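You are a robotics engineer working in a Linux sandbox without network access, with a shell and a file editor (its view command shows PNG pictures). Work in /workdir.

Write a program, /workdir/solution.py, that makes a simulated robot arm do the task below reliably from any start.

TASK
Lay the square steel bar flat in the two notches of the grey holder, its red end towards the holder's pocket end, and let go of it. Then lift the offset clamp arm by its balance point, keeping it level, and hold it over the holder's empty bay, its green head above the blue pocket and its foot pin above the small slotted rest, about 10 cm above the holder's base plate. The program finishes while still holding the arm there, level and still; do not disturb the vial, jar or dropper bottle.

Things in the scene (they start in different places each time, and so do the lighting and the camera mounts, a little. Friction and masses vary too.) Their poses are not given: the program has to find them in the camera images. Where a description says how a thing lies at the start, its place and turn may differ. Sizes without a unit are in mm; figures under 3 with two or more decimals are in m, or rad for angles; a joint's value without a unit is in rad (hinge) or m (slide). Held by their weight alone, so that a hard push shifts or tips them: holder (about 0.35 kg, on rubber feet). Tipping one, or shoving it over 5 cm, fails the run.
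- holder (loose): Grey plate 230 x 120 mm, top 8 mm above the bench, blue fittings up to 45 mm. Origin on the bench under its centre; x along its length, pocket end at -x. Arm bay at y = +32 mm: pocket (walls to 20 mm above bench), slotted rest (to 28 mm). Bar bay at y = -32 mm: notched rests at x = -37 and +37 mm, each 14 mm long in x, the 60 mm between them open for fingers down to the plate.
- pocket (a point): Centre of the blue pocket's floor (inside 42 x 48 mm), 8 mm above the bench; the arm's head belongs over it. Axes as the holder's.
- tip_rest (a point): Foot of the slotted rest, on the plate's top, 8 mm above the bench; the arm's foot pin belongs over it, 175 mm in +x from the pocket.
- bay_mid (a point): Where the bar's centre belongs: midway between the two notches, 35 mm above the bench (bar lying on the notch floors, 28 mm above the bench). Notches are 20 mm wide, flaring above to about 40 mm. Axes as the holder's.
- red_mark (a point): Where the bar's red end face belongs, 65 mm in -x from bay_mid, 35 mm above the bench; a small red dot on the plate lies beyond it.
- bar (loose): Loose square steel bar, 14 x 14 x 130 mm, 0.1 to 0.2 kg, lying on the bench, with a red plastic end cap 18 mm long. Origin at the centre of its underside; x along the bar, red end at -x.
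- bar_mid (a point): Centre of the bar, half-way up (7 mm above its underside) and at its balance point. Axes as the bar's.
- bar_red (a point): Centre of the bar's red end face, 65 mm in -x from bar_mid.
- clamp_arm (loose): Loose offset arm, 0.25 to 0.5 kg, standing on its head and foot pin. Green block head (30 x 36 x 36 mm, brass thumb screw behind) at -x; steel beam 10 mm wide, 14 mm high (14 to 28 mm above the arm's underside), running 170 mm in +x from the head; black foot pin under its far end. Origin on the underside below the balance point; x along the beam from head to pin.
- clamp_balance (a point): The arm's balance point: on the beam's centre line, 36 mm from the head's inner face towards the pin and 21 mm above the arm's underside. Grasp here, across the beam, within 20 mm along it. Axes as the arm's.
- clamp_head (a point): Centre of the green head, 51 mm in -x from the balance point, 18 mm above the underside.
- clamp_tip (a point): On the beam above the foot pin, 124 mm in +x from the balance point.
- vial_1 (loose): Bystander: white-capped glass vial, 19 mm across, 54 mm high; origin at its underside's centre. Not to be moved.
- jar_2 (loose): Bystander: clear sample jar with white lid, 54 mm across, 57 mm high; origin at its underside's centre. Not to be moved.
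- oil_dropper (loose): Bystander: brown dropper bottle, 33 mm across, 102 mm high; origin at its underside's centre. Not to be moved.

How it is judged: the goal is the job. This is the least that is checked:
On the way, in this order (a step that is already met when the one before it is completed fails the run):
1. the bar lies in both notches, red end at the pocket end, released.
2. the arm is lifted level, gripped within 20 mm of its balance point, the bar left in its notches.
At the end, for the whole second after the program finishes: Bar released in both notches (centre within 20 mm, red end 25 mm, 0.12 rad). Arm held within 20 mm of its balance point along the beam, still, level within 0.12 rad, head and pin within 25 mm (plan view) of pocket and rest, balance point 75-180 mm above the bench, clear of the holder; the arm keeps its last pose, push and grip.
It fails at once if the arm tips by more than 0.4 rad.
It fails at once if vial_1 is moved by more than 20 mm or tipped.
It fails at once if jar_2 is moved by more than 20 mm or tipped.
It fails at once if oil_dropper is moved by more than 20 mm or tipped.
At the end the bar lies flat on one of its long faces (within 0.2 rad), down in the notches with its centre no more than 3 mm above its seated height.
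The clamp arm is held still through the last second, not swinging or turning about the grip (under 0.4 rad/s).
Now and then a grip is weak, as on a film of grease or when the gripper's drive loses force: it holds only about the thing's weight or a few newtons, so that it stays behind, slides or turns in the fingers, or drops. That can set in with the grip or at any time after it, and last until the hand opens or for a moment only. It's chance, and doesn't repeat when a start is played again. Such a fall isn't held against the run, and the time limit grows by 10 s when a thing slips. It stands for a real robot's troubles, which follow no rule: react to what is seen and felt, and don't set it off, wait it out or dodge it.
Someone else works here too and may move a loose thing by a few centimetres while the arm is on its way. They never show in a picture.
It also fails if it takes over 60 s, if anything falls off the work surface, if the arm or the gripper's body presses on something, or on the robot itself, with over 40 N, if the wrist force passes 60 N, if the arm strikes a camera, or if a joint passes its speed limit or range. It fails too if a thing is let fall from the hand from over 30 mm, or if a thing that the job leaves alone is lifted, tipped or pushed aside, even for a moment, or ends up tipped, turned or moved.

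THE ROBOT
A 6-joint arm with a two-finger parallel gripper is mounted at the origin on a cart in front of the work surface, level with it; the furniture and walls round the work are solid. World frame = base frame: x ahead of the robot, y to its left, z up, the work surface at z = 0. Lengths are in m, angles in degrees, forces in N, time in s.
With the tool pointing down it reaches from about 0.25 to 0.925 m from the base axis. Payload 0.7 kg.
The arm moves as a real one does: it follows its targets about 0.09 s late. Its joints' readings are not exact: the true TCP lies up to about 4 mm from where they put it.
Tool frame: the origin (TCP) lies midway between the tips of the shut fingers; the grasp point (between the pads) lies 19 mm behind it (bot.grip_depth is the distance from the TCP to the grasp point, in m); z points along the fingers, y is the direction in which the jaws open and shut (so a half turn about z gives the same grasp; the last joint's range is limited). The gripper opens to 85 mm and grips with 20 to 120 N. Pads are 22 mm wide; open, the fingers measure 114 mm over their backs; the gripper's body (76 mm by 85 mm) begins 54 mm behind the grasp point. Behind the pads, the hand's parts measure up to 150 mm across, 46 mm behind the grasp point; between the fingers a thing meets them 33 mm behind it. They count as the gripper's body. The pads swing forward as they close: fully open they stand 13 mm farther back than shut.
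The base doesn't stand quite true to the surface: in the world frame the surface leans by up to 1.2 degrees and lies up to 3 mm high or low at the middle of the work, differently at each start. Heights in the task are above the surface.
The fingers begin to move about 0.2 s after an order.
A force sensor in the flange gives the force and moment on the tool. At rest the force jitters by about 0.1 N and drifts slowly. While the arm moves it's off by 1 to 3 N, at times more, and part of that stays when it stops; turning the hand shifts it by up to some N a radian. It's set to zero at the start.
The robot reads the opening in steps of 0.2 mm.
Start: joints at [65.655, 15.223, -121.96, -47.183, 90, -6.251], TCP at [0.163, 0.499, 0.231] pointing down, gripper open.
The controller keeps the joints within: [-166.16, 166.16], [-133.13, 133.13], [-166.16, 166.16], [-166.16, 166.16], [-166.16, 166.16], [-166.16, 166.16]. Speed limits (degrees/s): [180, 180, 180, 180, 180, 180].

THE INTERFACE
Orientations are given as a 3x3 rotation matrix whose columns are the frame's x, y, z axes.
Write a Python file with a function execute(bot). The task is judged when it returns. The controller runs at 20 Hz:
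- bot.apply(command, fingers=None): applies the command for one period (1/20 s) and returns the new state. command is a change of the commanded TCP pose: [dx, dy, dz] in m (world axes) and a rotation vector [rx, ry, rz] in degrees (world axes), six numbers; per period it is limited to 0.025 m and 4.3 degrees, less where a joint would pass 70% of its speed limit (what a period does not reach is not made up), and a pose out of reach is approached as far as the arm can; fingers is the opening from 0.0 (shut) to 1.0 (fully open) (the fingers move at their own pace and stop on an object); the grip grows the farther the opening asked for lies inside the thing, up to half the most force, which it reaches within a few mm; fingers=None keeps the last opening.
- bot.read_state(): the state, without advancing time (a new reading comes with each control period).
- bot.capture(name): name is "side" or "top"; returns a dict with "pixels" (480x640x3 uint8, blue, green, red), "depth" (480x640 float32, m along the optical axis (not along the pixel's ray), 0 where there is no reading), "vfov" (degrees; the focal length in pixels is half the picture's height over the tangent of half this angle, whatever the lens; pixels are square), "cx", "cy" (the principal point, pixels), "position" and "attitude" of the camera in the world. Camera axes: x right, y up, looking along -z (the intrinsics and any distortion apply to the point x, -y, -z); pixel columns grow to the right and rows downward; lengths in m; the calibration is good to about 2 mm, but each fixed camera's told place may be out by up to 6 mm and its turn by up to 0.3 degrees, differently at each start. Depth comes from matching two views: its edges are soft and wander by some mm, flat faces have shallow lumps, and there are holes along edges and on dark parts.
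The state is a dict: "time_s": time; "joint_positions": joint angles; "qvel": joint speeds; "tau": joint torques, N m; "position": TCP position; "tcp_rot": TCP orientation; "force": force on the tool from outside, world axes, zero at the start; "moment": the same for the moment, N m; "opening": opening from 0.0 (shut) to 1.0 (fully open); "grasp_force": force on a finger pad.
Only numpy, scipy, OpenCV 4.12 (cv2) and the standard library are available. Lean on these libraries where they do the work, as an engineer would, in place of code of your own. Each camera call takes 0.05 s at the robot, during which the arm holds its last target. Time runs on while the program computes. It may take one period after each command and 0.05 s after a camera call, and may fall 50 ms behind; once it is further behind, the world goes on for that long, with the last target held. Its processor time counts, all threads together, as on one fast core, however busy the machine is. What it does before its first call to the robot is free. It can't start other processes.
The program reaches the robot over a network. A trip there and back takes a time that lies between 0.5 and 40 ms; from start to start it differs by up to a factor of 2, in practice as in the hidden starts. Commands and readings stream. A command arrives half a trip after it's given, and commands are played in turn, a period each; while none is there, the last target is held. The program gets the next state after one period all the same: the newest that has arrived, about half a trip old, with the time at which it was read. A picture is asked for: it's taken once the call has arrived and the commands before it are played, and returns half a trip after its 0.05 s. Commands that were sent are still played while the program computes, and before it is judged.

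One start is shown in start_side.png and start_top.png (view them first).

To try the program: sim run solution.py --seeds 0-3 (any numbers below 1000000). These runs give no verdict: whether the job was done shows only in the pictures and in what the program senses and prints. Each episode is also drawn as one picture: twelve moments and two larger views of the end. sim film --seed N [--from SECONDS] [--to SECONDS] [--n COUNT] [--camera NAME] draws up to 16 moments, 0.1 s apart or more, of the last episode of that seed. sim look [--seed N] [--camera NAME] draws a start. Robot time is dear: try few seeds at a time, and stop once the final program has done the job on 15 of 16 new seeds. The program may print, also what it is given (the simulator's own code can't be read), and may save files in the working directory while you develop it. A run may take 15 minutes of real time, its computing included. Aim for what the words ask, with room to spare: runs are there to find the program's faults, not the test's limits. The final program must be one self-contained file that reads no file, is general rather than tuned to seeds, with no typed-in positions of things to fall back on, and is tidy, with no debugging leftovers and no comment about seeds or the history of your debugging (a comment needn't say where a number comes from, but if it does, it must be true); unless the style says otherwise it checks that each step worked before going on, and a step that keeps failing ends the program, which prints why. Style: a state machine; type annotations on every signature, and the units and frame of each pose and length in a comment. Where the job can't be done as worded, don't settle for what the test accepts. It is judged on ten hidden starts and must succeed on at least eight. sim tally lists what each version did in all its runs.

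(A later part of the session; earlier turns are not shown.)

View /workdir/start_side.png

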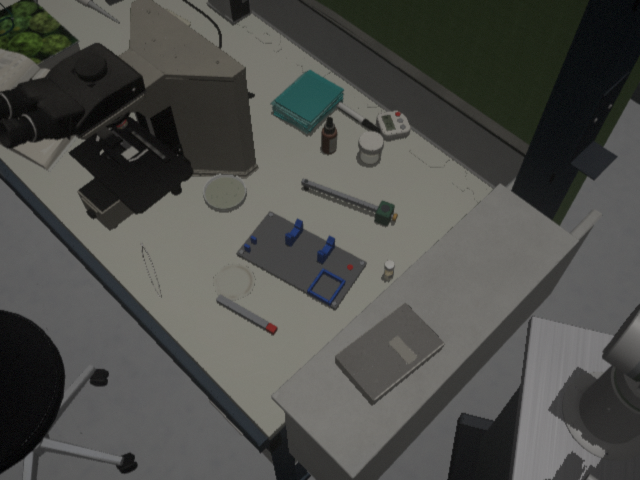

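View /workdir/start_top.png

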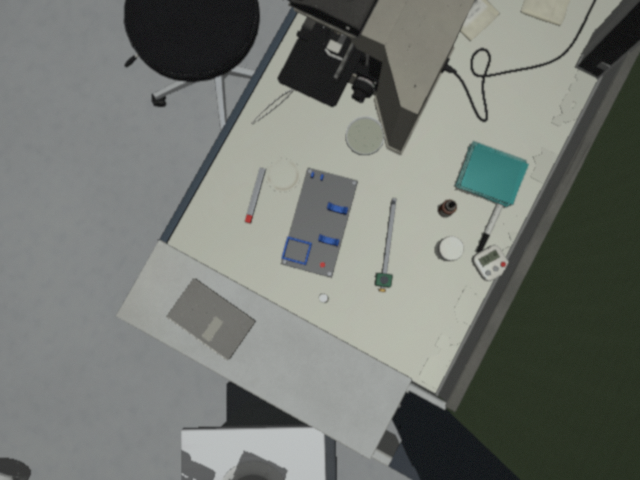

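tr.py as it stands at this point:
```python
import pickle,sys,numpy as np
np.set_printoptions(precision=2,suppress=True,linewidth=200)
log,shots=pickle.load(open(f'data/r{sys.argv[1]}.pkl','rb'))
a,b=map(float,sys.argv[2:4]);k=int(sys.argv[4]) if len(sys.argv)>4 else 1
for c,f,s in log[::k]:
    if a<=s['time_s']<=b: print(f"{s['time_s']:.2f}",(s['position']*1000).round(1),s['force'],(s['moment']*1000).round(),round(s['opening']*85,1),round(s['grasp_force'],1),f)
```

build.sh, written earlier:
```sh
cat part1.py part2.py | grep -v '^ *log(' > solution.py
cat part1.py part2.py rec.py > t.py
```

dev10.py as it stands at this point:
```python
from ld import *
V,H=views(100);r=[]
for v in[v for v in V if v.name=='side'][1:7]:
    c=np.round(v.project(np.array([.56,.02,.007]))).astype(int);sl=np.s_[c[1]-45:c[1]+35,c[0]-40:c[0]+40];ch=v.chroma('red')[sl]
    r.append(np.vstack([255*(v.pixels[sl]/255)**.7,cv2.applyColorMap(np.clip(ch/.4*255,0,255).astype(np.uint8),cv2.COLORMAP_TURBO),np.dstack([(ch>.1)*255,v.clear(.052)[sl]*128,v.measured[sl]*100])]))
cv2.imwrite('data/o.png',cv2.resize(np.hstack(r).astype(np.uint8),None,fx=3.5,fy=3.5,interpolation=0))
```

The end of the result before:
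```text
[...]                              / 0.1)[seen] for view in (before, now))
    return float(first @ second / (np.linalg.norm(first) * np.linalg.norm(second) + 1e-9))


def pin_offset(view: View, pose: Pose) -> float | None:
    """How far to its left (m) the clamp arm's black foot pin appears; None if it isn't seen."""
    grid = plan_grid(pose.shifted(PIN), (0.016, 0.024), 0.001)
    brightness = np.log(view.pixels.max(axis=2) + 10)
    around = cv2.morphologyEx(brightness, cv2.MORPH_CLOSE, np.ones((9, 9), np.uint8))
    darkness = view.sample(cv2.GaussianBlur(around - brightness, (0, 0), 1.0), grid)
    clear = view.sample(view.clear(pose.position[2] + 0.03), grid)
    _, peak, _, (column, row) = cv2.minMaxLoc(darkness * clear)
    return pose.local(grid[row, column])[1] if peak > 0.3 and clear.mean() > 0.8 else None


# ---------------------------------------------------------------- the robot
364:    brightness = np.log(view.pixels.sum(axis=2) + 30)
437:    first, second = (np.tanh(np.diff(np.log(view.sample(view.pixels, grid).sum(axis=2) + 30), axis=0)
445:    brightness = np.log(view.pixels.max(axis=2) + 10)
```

```bash
cd /workdir; cat t.py > i4.py; cat >> i4.py <<'E'

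_W={'n':None,'seen':set()}
_c=Job.carry
def _carry(self):
    if self.rod is BAR and 'h' not in _W['seen']:
        _W['seen'].add('h'); self.holder=Pose(self.holder.position+[.015,-.02,0],self.holder.yaw+.08)
    elif self.rod.name not in _W['seen']:
        _W['seen'].add(self.rod.name); _W['n']=-(4 if self.rod is BAR else 22)
    return _c(self)
Job.carry=_carry
_ap=_Rec.apply
def _a(s,c,fingers=None):
    st=_ap(s,c,fingers)
    if _W['n'] is not None:
        _W['n']+=1
        if fingers>0: _W['n']=None
        elif _W['n']>0: st=dict(st,grasp_force=4.)
    return st
_Rec.apply=_a
E
sim run i4.py --seeds 14
```

```text
seed 14: ran (48.52 s, 0.78 s of it while the program computed)
  peaks (forces smoothed over 0.04 s; joint_speed as a share of its limit): {'wrist_N': 14.8, 'joint_speed': 0.35}
  printed:
      [0.4] bar [706.1 -17.    7. ] y-0.587 p0.000 [ 0.0877  0.2607 -0.028 ] [ 565.  -217.3    0. ] y-0.248 p0.000
      [0.4] Grip(tcp=([ 0.    ,  0.    , -0.0045]), opening=0.044, facing=1, lean=0.0) 0.079
      [4.2] hover [ 0.0012 -0.      0.    ] [-0.0002 -0.0001  0.    ] 0.8491
      [4.7] low [-0.0006  0.      0.    ]
      [6.5] touch ((0.0007430681768208578), ([-8.2571,  0.7805,  9.8316])) -0.003
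      [7.2] gripped 0.012 62.9416 [ 0.0007  0.0003 -0.004 ]
      [7.3] grip offset [-0.0005  0.0018  0.    ]
      [10.5] holder [-0.0182  0.0173  0.    ] -0.0822
    10.8 s, CARRY, bar: the grip is weak
      [16.4] bar [ 555.9 -249.6   36.1] y-0.250 p0.000 [-0.0008 -0.0015  0.0011] [ 565.  -217.3    0. ] y-0.248 p0.000
      [16.4] clamp [ 444.6 -380.7   21. ] y-0.316 p0.000
      [16.5] Grip(tcp=([ 0.    ,  0.    , -0.0017]), opening=0.032, facing=1, lean=0.3) 0.093
      [20.0] hover [-0.0004  0.0012  0.    ] [0. 0. 0.] 0.8456
      [20.4] low [0.0002 0.0001 0.    ]
      [22.0] gripped 0.0078 62.7419 [-0.     -0.     -0.0013]
      [22.1] grip offset [-0.0001 -0.003   0.    ]
      [23.1] level [-0.0004 -0.0028  0.    ] -0.003 0.0036 0.0039
    24.3 s, CARRY, clamp arm: the grip is weak
      [29.6] bar [ 555.9 -249.6   36.1] y-0.250 p0.000 [-0.0008 -0.0013  0.0011] [ 564.9 -217.5    0. ] y-0.248 p0.000
      [29.6] clamp [ 548.4 -181.5   30.2] y-0.250 p0.000
      [29.7] Grip(tcp=([ 0.   ,  0.   , -0.013]), opening=0.04, facing=1, lean=0.0) 0.093
      [32.6] hover [0.0004 0.0001 0.    ] [-0.0004  0.0001  0.    ] 0.8316
      [33.0] low [-0.0004  0.0001  0.    ]
      [35.3] gripped 0.0085 60.6883 [ 0.0001  0.0004 -0.0126]
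      [35.3] grip offset [-0.     -0.0029  0.    ]
    35.4 s, LIFT, clamp arm: the grip is weak
      [39.3] bar [ 555.9 -249.6   36.1] y-0.250 p0.000 [-0.0007 -0.0014  0.0011] [ 564.9 -217.5    0. ] y-0.250 p0.000
      [39.3] clamp [ 548.1 -183.4   30.6] y-0.244 p0.000
      [39.4] Grip(tcp=([ 0.   ,  0.   , -0.013]), opening=0.04, facing=1, lean=0.0) 0.093
      [42.3] hover [0.0001 0.     0.    ] [0. 0. 0.] 0.8883
      [42.7] low [0. 0. 0.]
      [45.0] gripped 0.0085 60.5154 [ 0.      0.0005 -0.0127]
      [45.0] grip offset [ 0.0003 -0.0029  0.    ]
      [46.0] level [-0.0003 -0.0025 -0.    ] -0.001 0.0042 0.0017
      [46.8] holder [ 0.     -0.0011  0.    ] -0.0041
      [46.8] caps [None, ([-0.0013, -0.0017, -0.    ])]
      [46.8] level [ 0.0001 -0.0027 -0.    ] -0.001 0.0044 0.0017
      [47.2] level [-0.0001 -0.0027 -0.    ] -0.002 0.0045 0.0033
    Done: the bar is in its notches and the clamp arm is held level over its bay.
    record 6074
seed 14 drawn, picture: /workdir/pics/film_22_14.png
1 run
```

```bash
cd /workdir; python3 tr.py 6074 34.7 36.3; echo; python3 tr.py 6074 44.7 45.5; python3 - <<'E'
import pickle,glob,numpy as np
for f in glob.glob('data/r*.pkl'):
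    try: log,_=pickle.load(open(f,'rb'))
    except Exception: continue
    d=[(round(s['time_s'],2),round(s['grasp_force']),round(s['opening']*85,1)) for (c,g,s),(c0,g0,s0) in zip(log[1:],log) if g==0 and s0['grasp_force']>50 and s['grasp_force']<55]
    if d: print(f,d)
E
```

```text
34.72 [ 546.6 -182.4   17.2] [ 0.24  0.54 -0.11] [-10.   4.  -1.] 39.9 0.0 0.0
34.77 [ 546.7 -182.5   17.3] [ 0.54  0.38 -0.19] [  1.  12. -13.] 39.9 0.0 0.0
34.82 [ 546.9 -182.6   17.3] [ 0.56  0.6  -0.15] [ -1.  11. -10.] 39.9 0.0 0.0
34.87 [ 546.9 -182.6   17.4] [ 0.37  0.55 -0.01] [ -1.  16. -14.] 39.9 0.0 0.0
34.92 [ 547.  -182.6   17.4] [0.5  0.46 0.2 ] [-1. 12. -9.] 34.1 0.0 0.0
34.97 [ 547.  -182.6   17.4] [ 0.36  0.64 -0.19] [  5.   6. -16.] 26.8 0.0 0.0
35.02 [ 547.  -182.6   17.4] [ 0.41  0.97 -0.04] [-4.  8. -7.] 19.3 0.0 0.0
35.07 [ 547.2 -182.3   17.4] [0.66 3.51 0.52] [375. -56.   5.] 11.7 0.7 0.0
35.12 [ 547.4 -182.5   17.6] [-0.33  3.31  2.08] [334.  24. 214.] 8.5 60.8 0.0
35.17 [ 547.4 -182.5   17.6] [-0.85  2.94  2.04] [449.  -9. 230.] 8.5 60.7 0.0
35.22 [ 547.4 -182.5   17.6] [-0.78  2.82  2.08] [405.   6. 214.] 8.5 60.7 0.0
35.27 [ 547.4 -182.5   17.6] [-0.38  2.68  1.71] [414. -49. 238.] 8.5 60.7 0.0
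35.37 [ 547.4 -182.4   17.5] [ 0.04  2.38 -1.06] [ 351. -121.  173.] 9.6 13.9 0.0
35.42 [ 547.4 -182.4   17.5] [ 0.04  2.14 -0.94] [ 342. -112.  162.] 9.6 11.7 0.0
35.47 [ 547.4 -182.5   17.5] [ 0.1   2.38 -0.57] [ 334. -117.  157.] 9.6 11.0 0.0
35.52 [ 547.4 -182.5   17.5] [ 0.    2.12 -0.84] [ 350. -115.  150.] 9.6 11.0 0.0
35.57 [ 547.4 -182.4   17.5] [ 0.6   1.83 -0.29] [ 310. -212.  151.] 9.6 11.0 0.0
35.62 [ 547.3 -182.4   17.5] [0.96 1.68 0.08] [ 282. -257.  157.] 9.6 11.0 0.0
35.67 [ 547.3 -182.4   17.5] [0.92 2.04 0.91] [ 292. -189.  146.] 9.6 11.0 0.0
35.72 [ 547.3 -182.4   17.5] [0.82 1.8  0.67] [ 286. -175.  147.] 9.6 11.0 0.0
35.77 [ 547.3 -182.4   17.5] [0.72 2.18 1.1 ] [ 290. -175.  160.] 9.6 11.0 0.0
35.82 [ 547.3 -182.4   17.5] [0.93 2.49 0.74] [ 376. -197.  158.] 9.6 11.0 0.47058823529411764
35.87 [ 547.3 -182.4   17.4] [-0.04  2.93  1.16] [ 446. -121.  169.] 9.6 11.0 0.47058823529411764
35.92 [ 547.2 -182.5   17.4] [-0.41  2.72  0.94] [431. -80. 167.] 9.6 11.0 0.47058823529411764
35.97 [ 547.2 -182.5   17.4] [-0.04  3.03  1.26] [457. -94. 167.] 9.9 11.0 0.47058823529411764
36.02 [ 547.  -182.9   17.4] [-0.08  1.36 -0.01] [39. -4. 13.] 15.7 0.0 0.47058823529411764
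36.07 [ 547.1 -182.9   17.4] [-0.17  1.41 -0.07] [18.  2. 12.] 23.0 0.0 0.47058823529411764
36.12 [ 547.1 -182.9   17.4] [-0.27  1.16  0.38] [-15.   4.   3.] 30.5 0.0 0.47058823529411764
36.17 [ 547.1 -182.9   17.4] [-0.37  1.1   0.15] [-4. -2.  0.] 37.8 0.0 0.47058823529411764
36.22 [ 547.1 -182.9   17.4] [-0.26  1.21  0.29] [6. 1. 8.] 39.9 0.0 0.47058823529411764
36.27 [ 547.1 -182.9   17.4] [-0.11  1.16  0.24] [5. 0. 6.] 39.9 0.0 0.47058823529411764

44.71 [ 546.7 -184.5   17.9] [-0.21  0.96 -0.37] [-3. -2.  2.] 19.3 0.0 0.0
44.76 [ 546.8 -184.1   17.9] [ 0.26  6.39 -0.03] [533. -62.  27.] 11.7 0.8 0.0
44.81 [ 547.  -184.2   18. ] [-1.8   5.02  3.76] [692. 111. 371.] 8.5 60.7 0.0
44.86 [ 547.  -184.1   18. ] [-1.76  4.89  3.09] [626. 133. 371.] 8.5 60.5 0.0
44.91 [ 547.  -184.1   18. ] [-1.6   4.93  2.79] [618. 131. 356.] 8.5 60.5 0.0
44.96 [ 547.  -184.1   18. ] [-1.56  4.58  2.96] [624. 130. 358.] 8.5 60.5 0.0
45.06 [ 547.  -184.1   18. ] [-1.5   4.94  2.85] [611. 130. 368.] 8.5 60.5 0.0
45.11 [ 547.  -184.1   18. ] [-1.2   4.76  3.05] [626. 137. 363.] 8.5 60.5 0.0
45.16 [ 546.8 -184.1   18.2] [ 1.34  2.8  -3.23] [ 256. -292.  300.] 8.5 59.5 0.0
45.21 [ 545.9 -183.8   19.2] [-0.15  1.39 -6.13] [134.  21.  90.] 8.5 59.2 0.0
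45.26 [ 545.8 -183.7   22.7] [-0.83  2.01 -6.29] [171.   4. 123.] 8.5 59.2 0.0
45.31 [ 546.3 -184.    28.6] [ 0.8   0.55 -5.36] [225. -24. 146.] 8.5 59.2 0.0
45.36 [ 546.8 -184.2   35.7] [ 0.2   2.06 -4.83] [265. -32. 161.] 8.5 59.2 0.0
45.41 [ 547.2 -184.7   43.4] [ 0.16 -0.68 -3.64] [-83. -10.   8.] 8.5 59.3 0.0
45.46 [ 547.4 -184.7   51. ] [ 0.32  0.4  -5.37] [-27.  -0. -14.] 8.5 59.3 0.0
data/r2940.pkl [(30.66, 0, 12.0)]
data/r9098.pkl [(7.05, 52, 12.2), (7.1, 49, 12.4)]
data/r9093.pkl [(6.83, 38, 12.7)]
data/r3174.pkl [(13.37, 0, 15.7)]
data/r6074.pkl [(7.42, 48, 12.4), (35.37, 14, 9.6)]
```

```bash
cd /workdir; sh build.sh; md5sum solution.py; sim run solution.py --seeds 100-103; sim run solution.py --seeds 104-107
```

```text
c4f1610f70662752371b823efbf349b5  solution.py
seed 100: ran (26.02 s, 0.3 s of it while the program computed)
  peaks (forces smoothed over 0.04 s; joint_speed as a share of its limit): {'wrist_N': 12.06, 'joint_speed': 0.33}
  printed:
    Done: the bar is in its notches and the clamp arm is held level over its bay.
seed 101: ran (27.37 s, 0.3 s of it while the program computed)
  peaks (forces smoothed over 0.04 s; joint_speed as a share of its limit): {'wrist_N': 13.16, 'joint_speed': 0.38}
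  printed:
    Done: the bar is in its notches and the clamp arm is held level over its bay.
seed 102: ran (31.51 s, 0.33 s of it while the program computed)
  peaks (forces smoothed over 0.04 s; joint_speed as a share of its limit): {'wrist_N': 14.32, 'joint_speed': 0.32}; upsets: ['bar was moved 26 mm at 2.7 s']
  printed:
    4.1 s, APPROACH, bar: it seems to have been moved
    Done: the bar is in its notches and the clamp arm is held level over its bay.
seed 103: ran (30.87 s, 0.39 s of it while the program computed)
  peaks (forces smoothed over 0.04 s; joint_speed as a share of its limit): {'wrist_N': 14.93, 'joint_speed': 0.32}; upsets: ['bar was moved 18 mm at 2.5 s']
  printed:
    4.0 s, APPROACH, bar: it seems to have been moved
    Done: the bar is in its notches and the clamp arm is held level over its bay.
seed 100 drawn, picture: /workdir/pics/film_26_100.png
seed 101 drawn, picture: /workdir/pics/film_26_101.png
seed 102 drawn, picture: /workdir/pics/film_26_102.png
seed 103 drawn, picture: /workdir/pics/film_26_103.png
4 run
seed 104: ran (26.03 s, 0.32 s of it while the program computed)
  peaks (forces smoothed over 0.04 s; joint_speed as a share of its limit): {'wrist_N': 12.8, 'joint_speed': 0.32}
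  printed:
    Done: the bar is in its notches and the clamp arm is held level over its bay.
seed 105: ran (32.48 s, 0.47 s of it while the program computed)
  peaks (forces smoothed over 0.04 s; joint_speed as a share of its limit): {'wrist_N': 14.22, 'joint_speed': 0.34}; upsets: ['bar was moved 29 mm at 3.2 s']
  printed:
    3.9 s, APPROACH, bar: it seems to have been moved
    Done: the bar is in its notches and the clamp arm is held level over its bay.
seed 106: ran (26.13 s, 0.42 s of it while the program computed)
  peaks (forces smoothed over 0.04 s; joint_speed as a share of its limit): {'wrist_N': 14.12, 'joint_speed': 0.33}
  printed:
    Done: the bar is in its notches and the clamp arm is held level over its bay.
seed 107: ran (26.76 s, 0.34 s of it while the program computed)
  peaks (forces smoothed over 0.04 s; joint_speed as a share of its limit): {'wrist_N': 15.98, 'joint_speed': 0.33}
  printed:
    Done: the bar is in its notches and the clamp arm is held level over its bay.
seed 104 drawn, picture: /workdir/pics/film_30_104.png
seed 105 drawn, picture: /workdir/pics/film_30_105.png
seed 106 drawn, picture: /workdir/pics/film_30_106.png
seed 107 drawn, picture: /workdir/pics/film_30_107.png
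4 run
```

```bash
cd /workdir; cat > ends.py <<'E'
import cv2,glob,sys,numpy as np
T=[]
for s in sys.argv[1:]:
    im=cv2.imread(sorted(glob.glob(f'pics/film_*_{s}.png'))[-1])
    t=np.hstack([im[815:985,210:440],im[815:985,790:1020]]);t=cv2.resize(t,None,fx=2,fy=2,interpolation=cv2.INTER_CUBIC);cv2.putText(t,s,(5,25),0,.9,(0,0,255),2);T.append(t)
cv2.imwrite('data/o.png',np.vstack([np.hstack(T[i:i+2]) for i in range(0,len(T),2)]))
E
python3 ends.py 100 101 102 103 104 105 106 107
```

View /workdir/data/o.png

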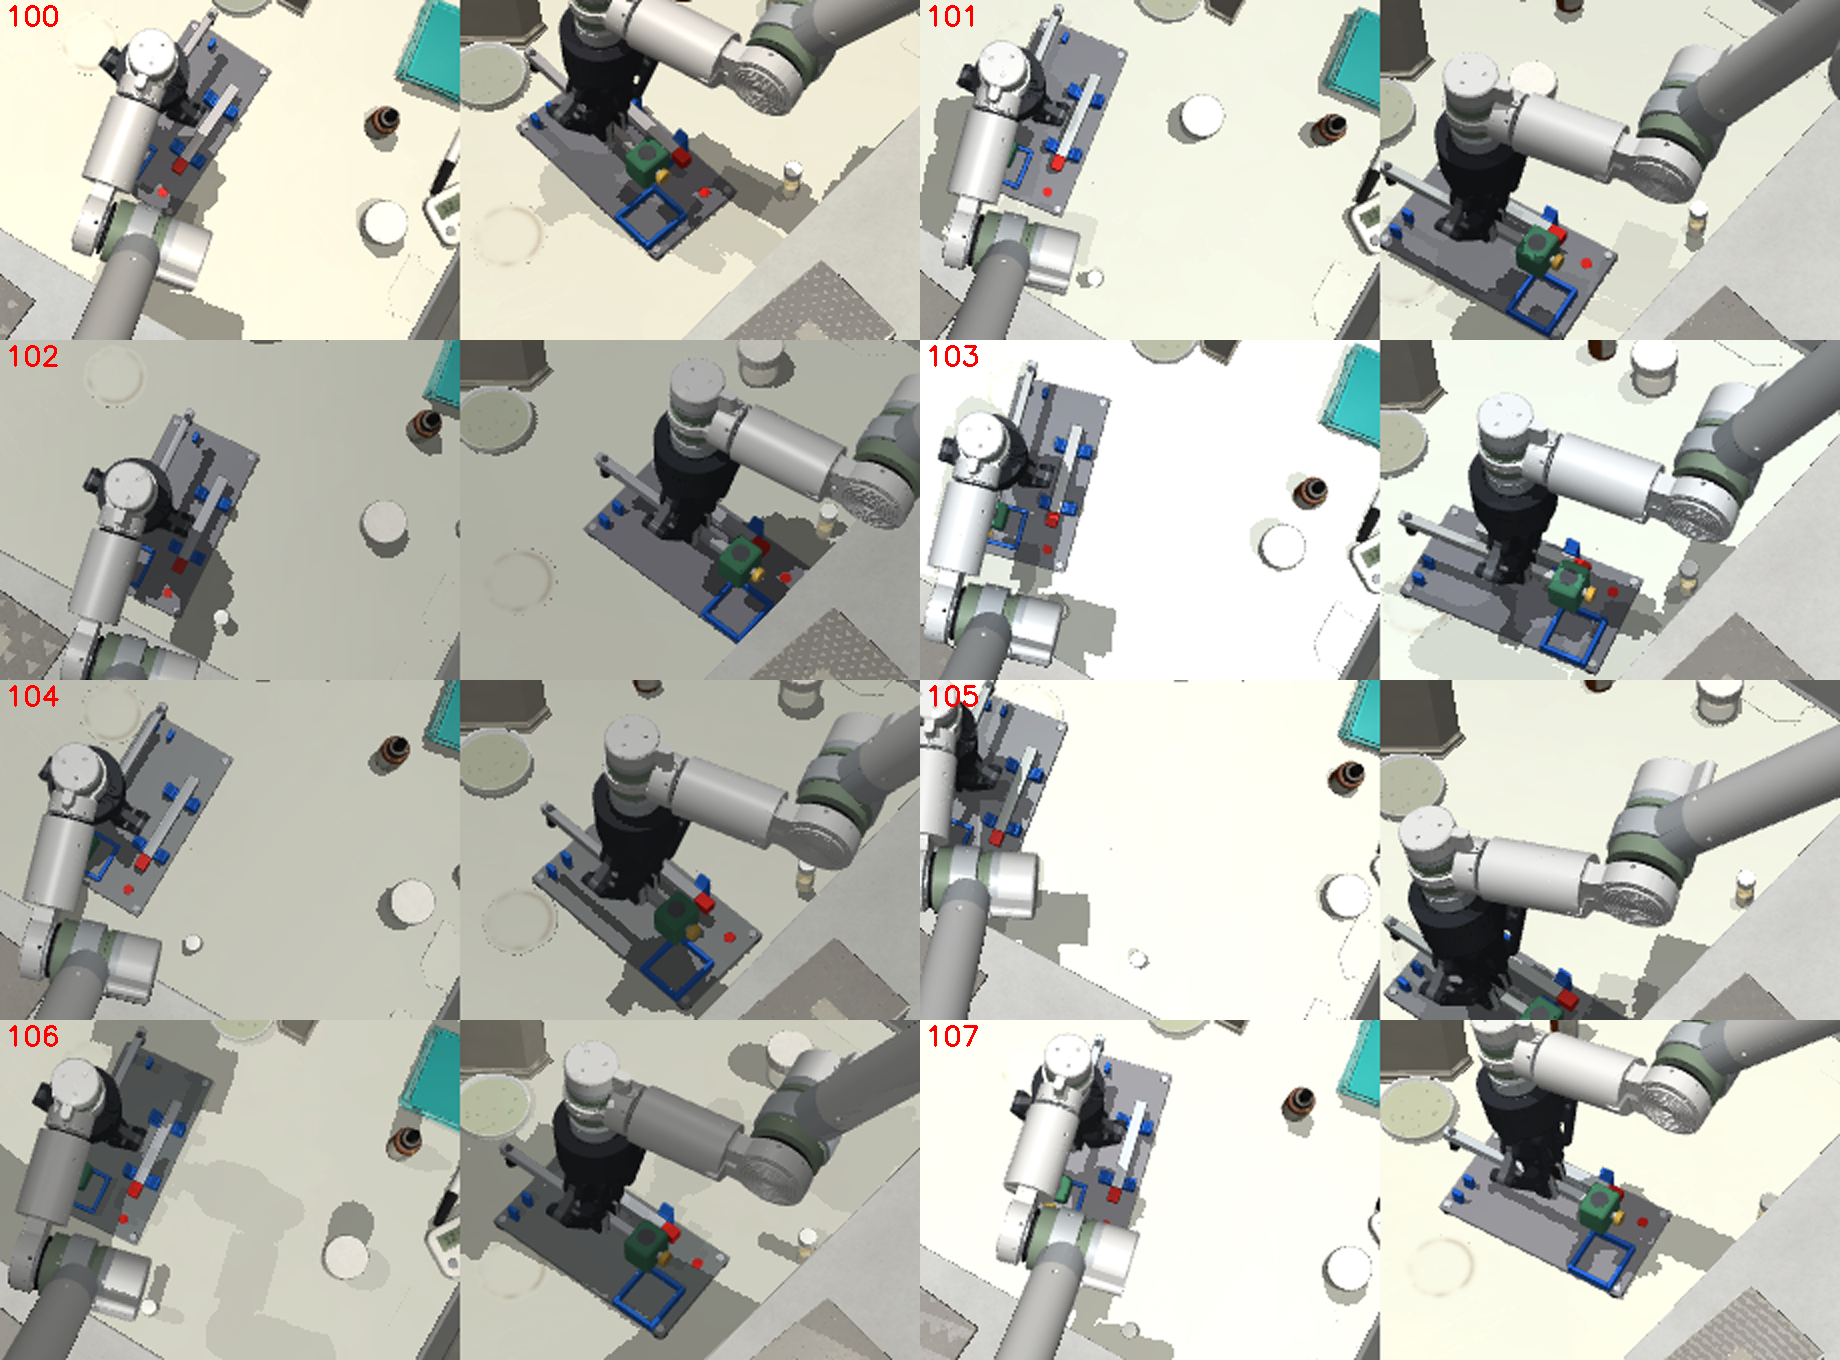

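```bash
cd /workdir; sim run solution.py --seeds 108-111 | grep -v drawn; sim run solution.py --seeds 112-115 | grep -v drawn; python3 ends.py 108 109 110 111 112 113 114 115; sim tally | tail -4
```

View /workdir/data/o.png

```text
seed 108: ran (48.48 s, 0.56 s of it while the program computed)
  peaks (forces smoothed over 0.04 s; joint_speed as a share of its limit): {'wrist_N': 15.39, 'joint_speed': 0.35}; upsets: ['bar was moved 27 mm at 2.5 s']
  printed:
    4.0 s, APPROACH, bar: it seems to have been moved
    30.3 s, HOLD, clamp arm: it has turned 0.09 rad in the fingers
    Done: the bar is in its notches and the clamp arm is held level over its bay.
seed 109: ran (26.38 s, 0.27 s of it while the program computed)
  peaks (forces smoothed over 0.04 s; joint_speed as a share of its limit): {'wrist_N': 11.57, 'joint_speed': 0.37}
  printed:
    Done: the bar is in its notches and the clamp arm is held level over its bay.
seed 110: ran (27.96 s, 0.28 s of it while the program computed)
  peaks (forces smoothed over 0.04 s; joint_speed as a share of its limit): {'wrist_N': 14.4, 'joint_speed': 0.36}
  printed:
    Done: the bar is in its notches and the clamp arm is held level over its bay.
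seed 111: ran (26.04 s, 0.32 s of it while the program computed)
  peaks (forces smoothed over 0.04 s; joint_speed as a share of its limit): {'wrist_N': 12.1, 'joint_speed': 0.33}
  printed:
    Done: the bar is in its notches and the clamp arm is held level over its bay.
4 run
seed 112: ran (26.22 s, 0.3 s of it while the program computed)
  peaks (forces smoothed over 0.04 s; joint_speed as a share of its limit): {'wrist_N': 10.57, 'joint_speed': 0.36}
  printed:
    Done: the bar is in its notches and the clamp arm is held level over its bay.
seed 113: ran (25.71 s, 0.34 s of it while the program computed)
  peaks (forces smoothed over 0.04 s; joint_speed as a share of its limit): {'wrist_N': 15.37, 'joint_speed': 0.35}
  printed:
    Done: the bar is in its notches and the clamp arm is held level over its bay.
seed 114: ran (27.32 s, 0.3 s of it while the program computed)
  peaks (forces smoothed over 0.04 s; joint_speed as a share of its limit): {'wrist_N': 11.85, 'joint_speed': 0.32}
  printed:
    Done: the bar is in its notches and the clamp arm is held level over its bay.
seed 115: ran (27.57 s, 0.35 s of it while the program computed)
  peaks (forces smoothed over 0.04 s; joint_speed as a share of its limit): {'wrist_N': 14.1, 'joint_speed': 0.36}
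  printed:
    Done: the bar is in its notches and the clamp arm is held level over its bay.
4 run
version 8, i3.py: 1 runs, on seeds 15; peak wrist force 16 N, highest fall 70 mm, largest shift of a thing to be left alone 0 mm
version 9, t.py: 1 runs, on seeds 14; peak wrist force 15 N, highest fall 0 mm, largest shift of a thing to be left alone 0 mm
version 10, i4.py: 1 runs, on seeds 14; peak wrist force 15 N, highest fall 0 mm, largest shift of a thing to be left alone 0 mm
version 11, solution.py as it stands: 16 runs, on seeds 100-115; peak wrist force 16 N, highest fall 0 mm, largest shift of a thing to be left alone 0 mm
```

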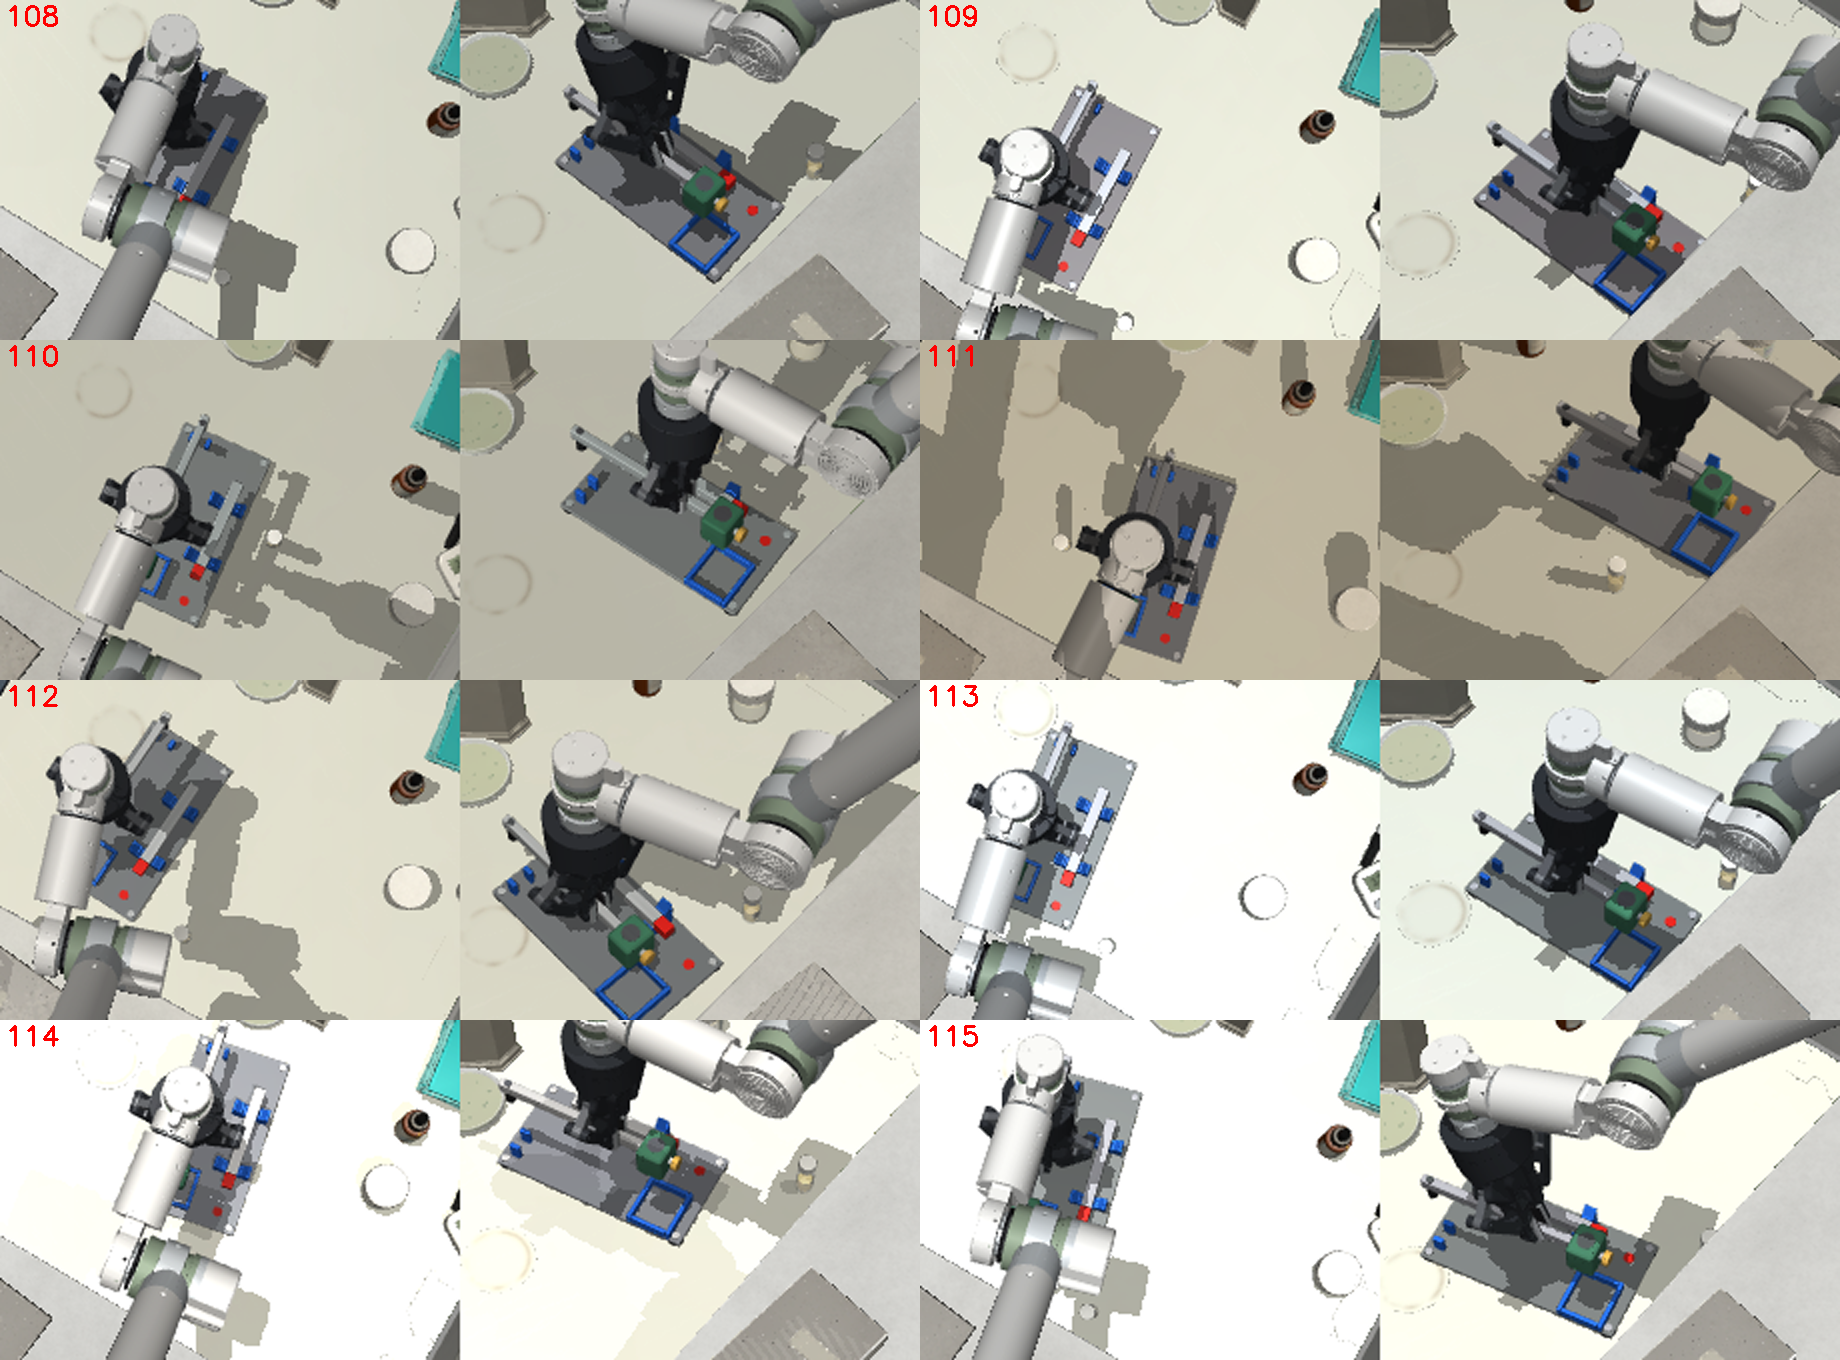

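```bash
cd /workdir; f=$(sim film --seed 108 --from 27.5 --to 30.5 --n 4 --camera side | grep -o '/workdir.*png'); cp $f data/o.png; md5sum solution.py; mkdir -p dev; mv dev*.py part?.py rec.py inj.py i?.py t.py exp.py probe.py ld.py dv.py show.py tr.py ends.py build.sh dev/; rm -rf __pycache__; ls
```

View /workdir/data/o.png

```text
c4f1610f70662752371b823efbf349b5  solution.py
data
dev
pics
solution.py
start_side.png
start_top.png
```

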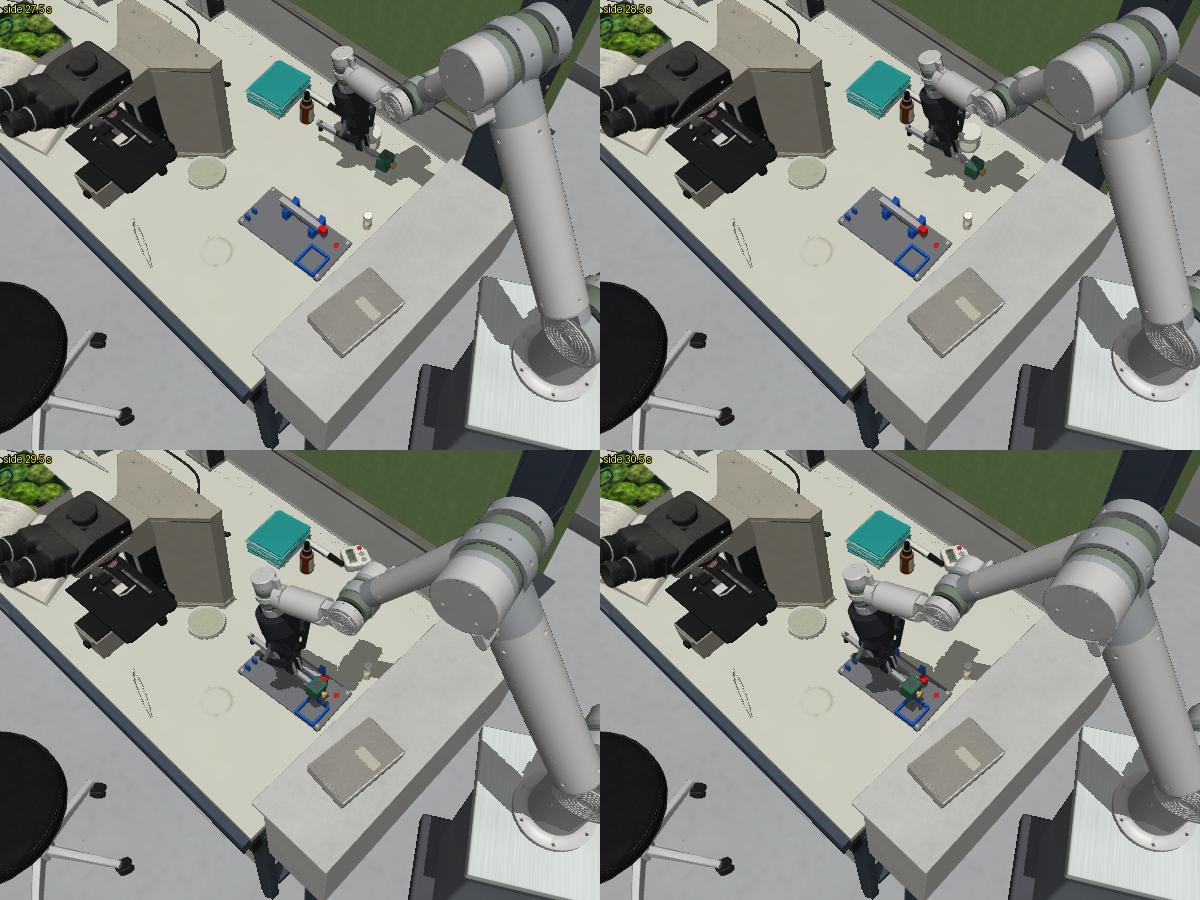

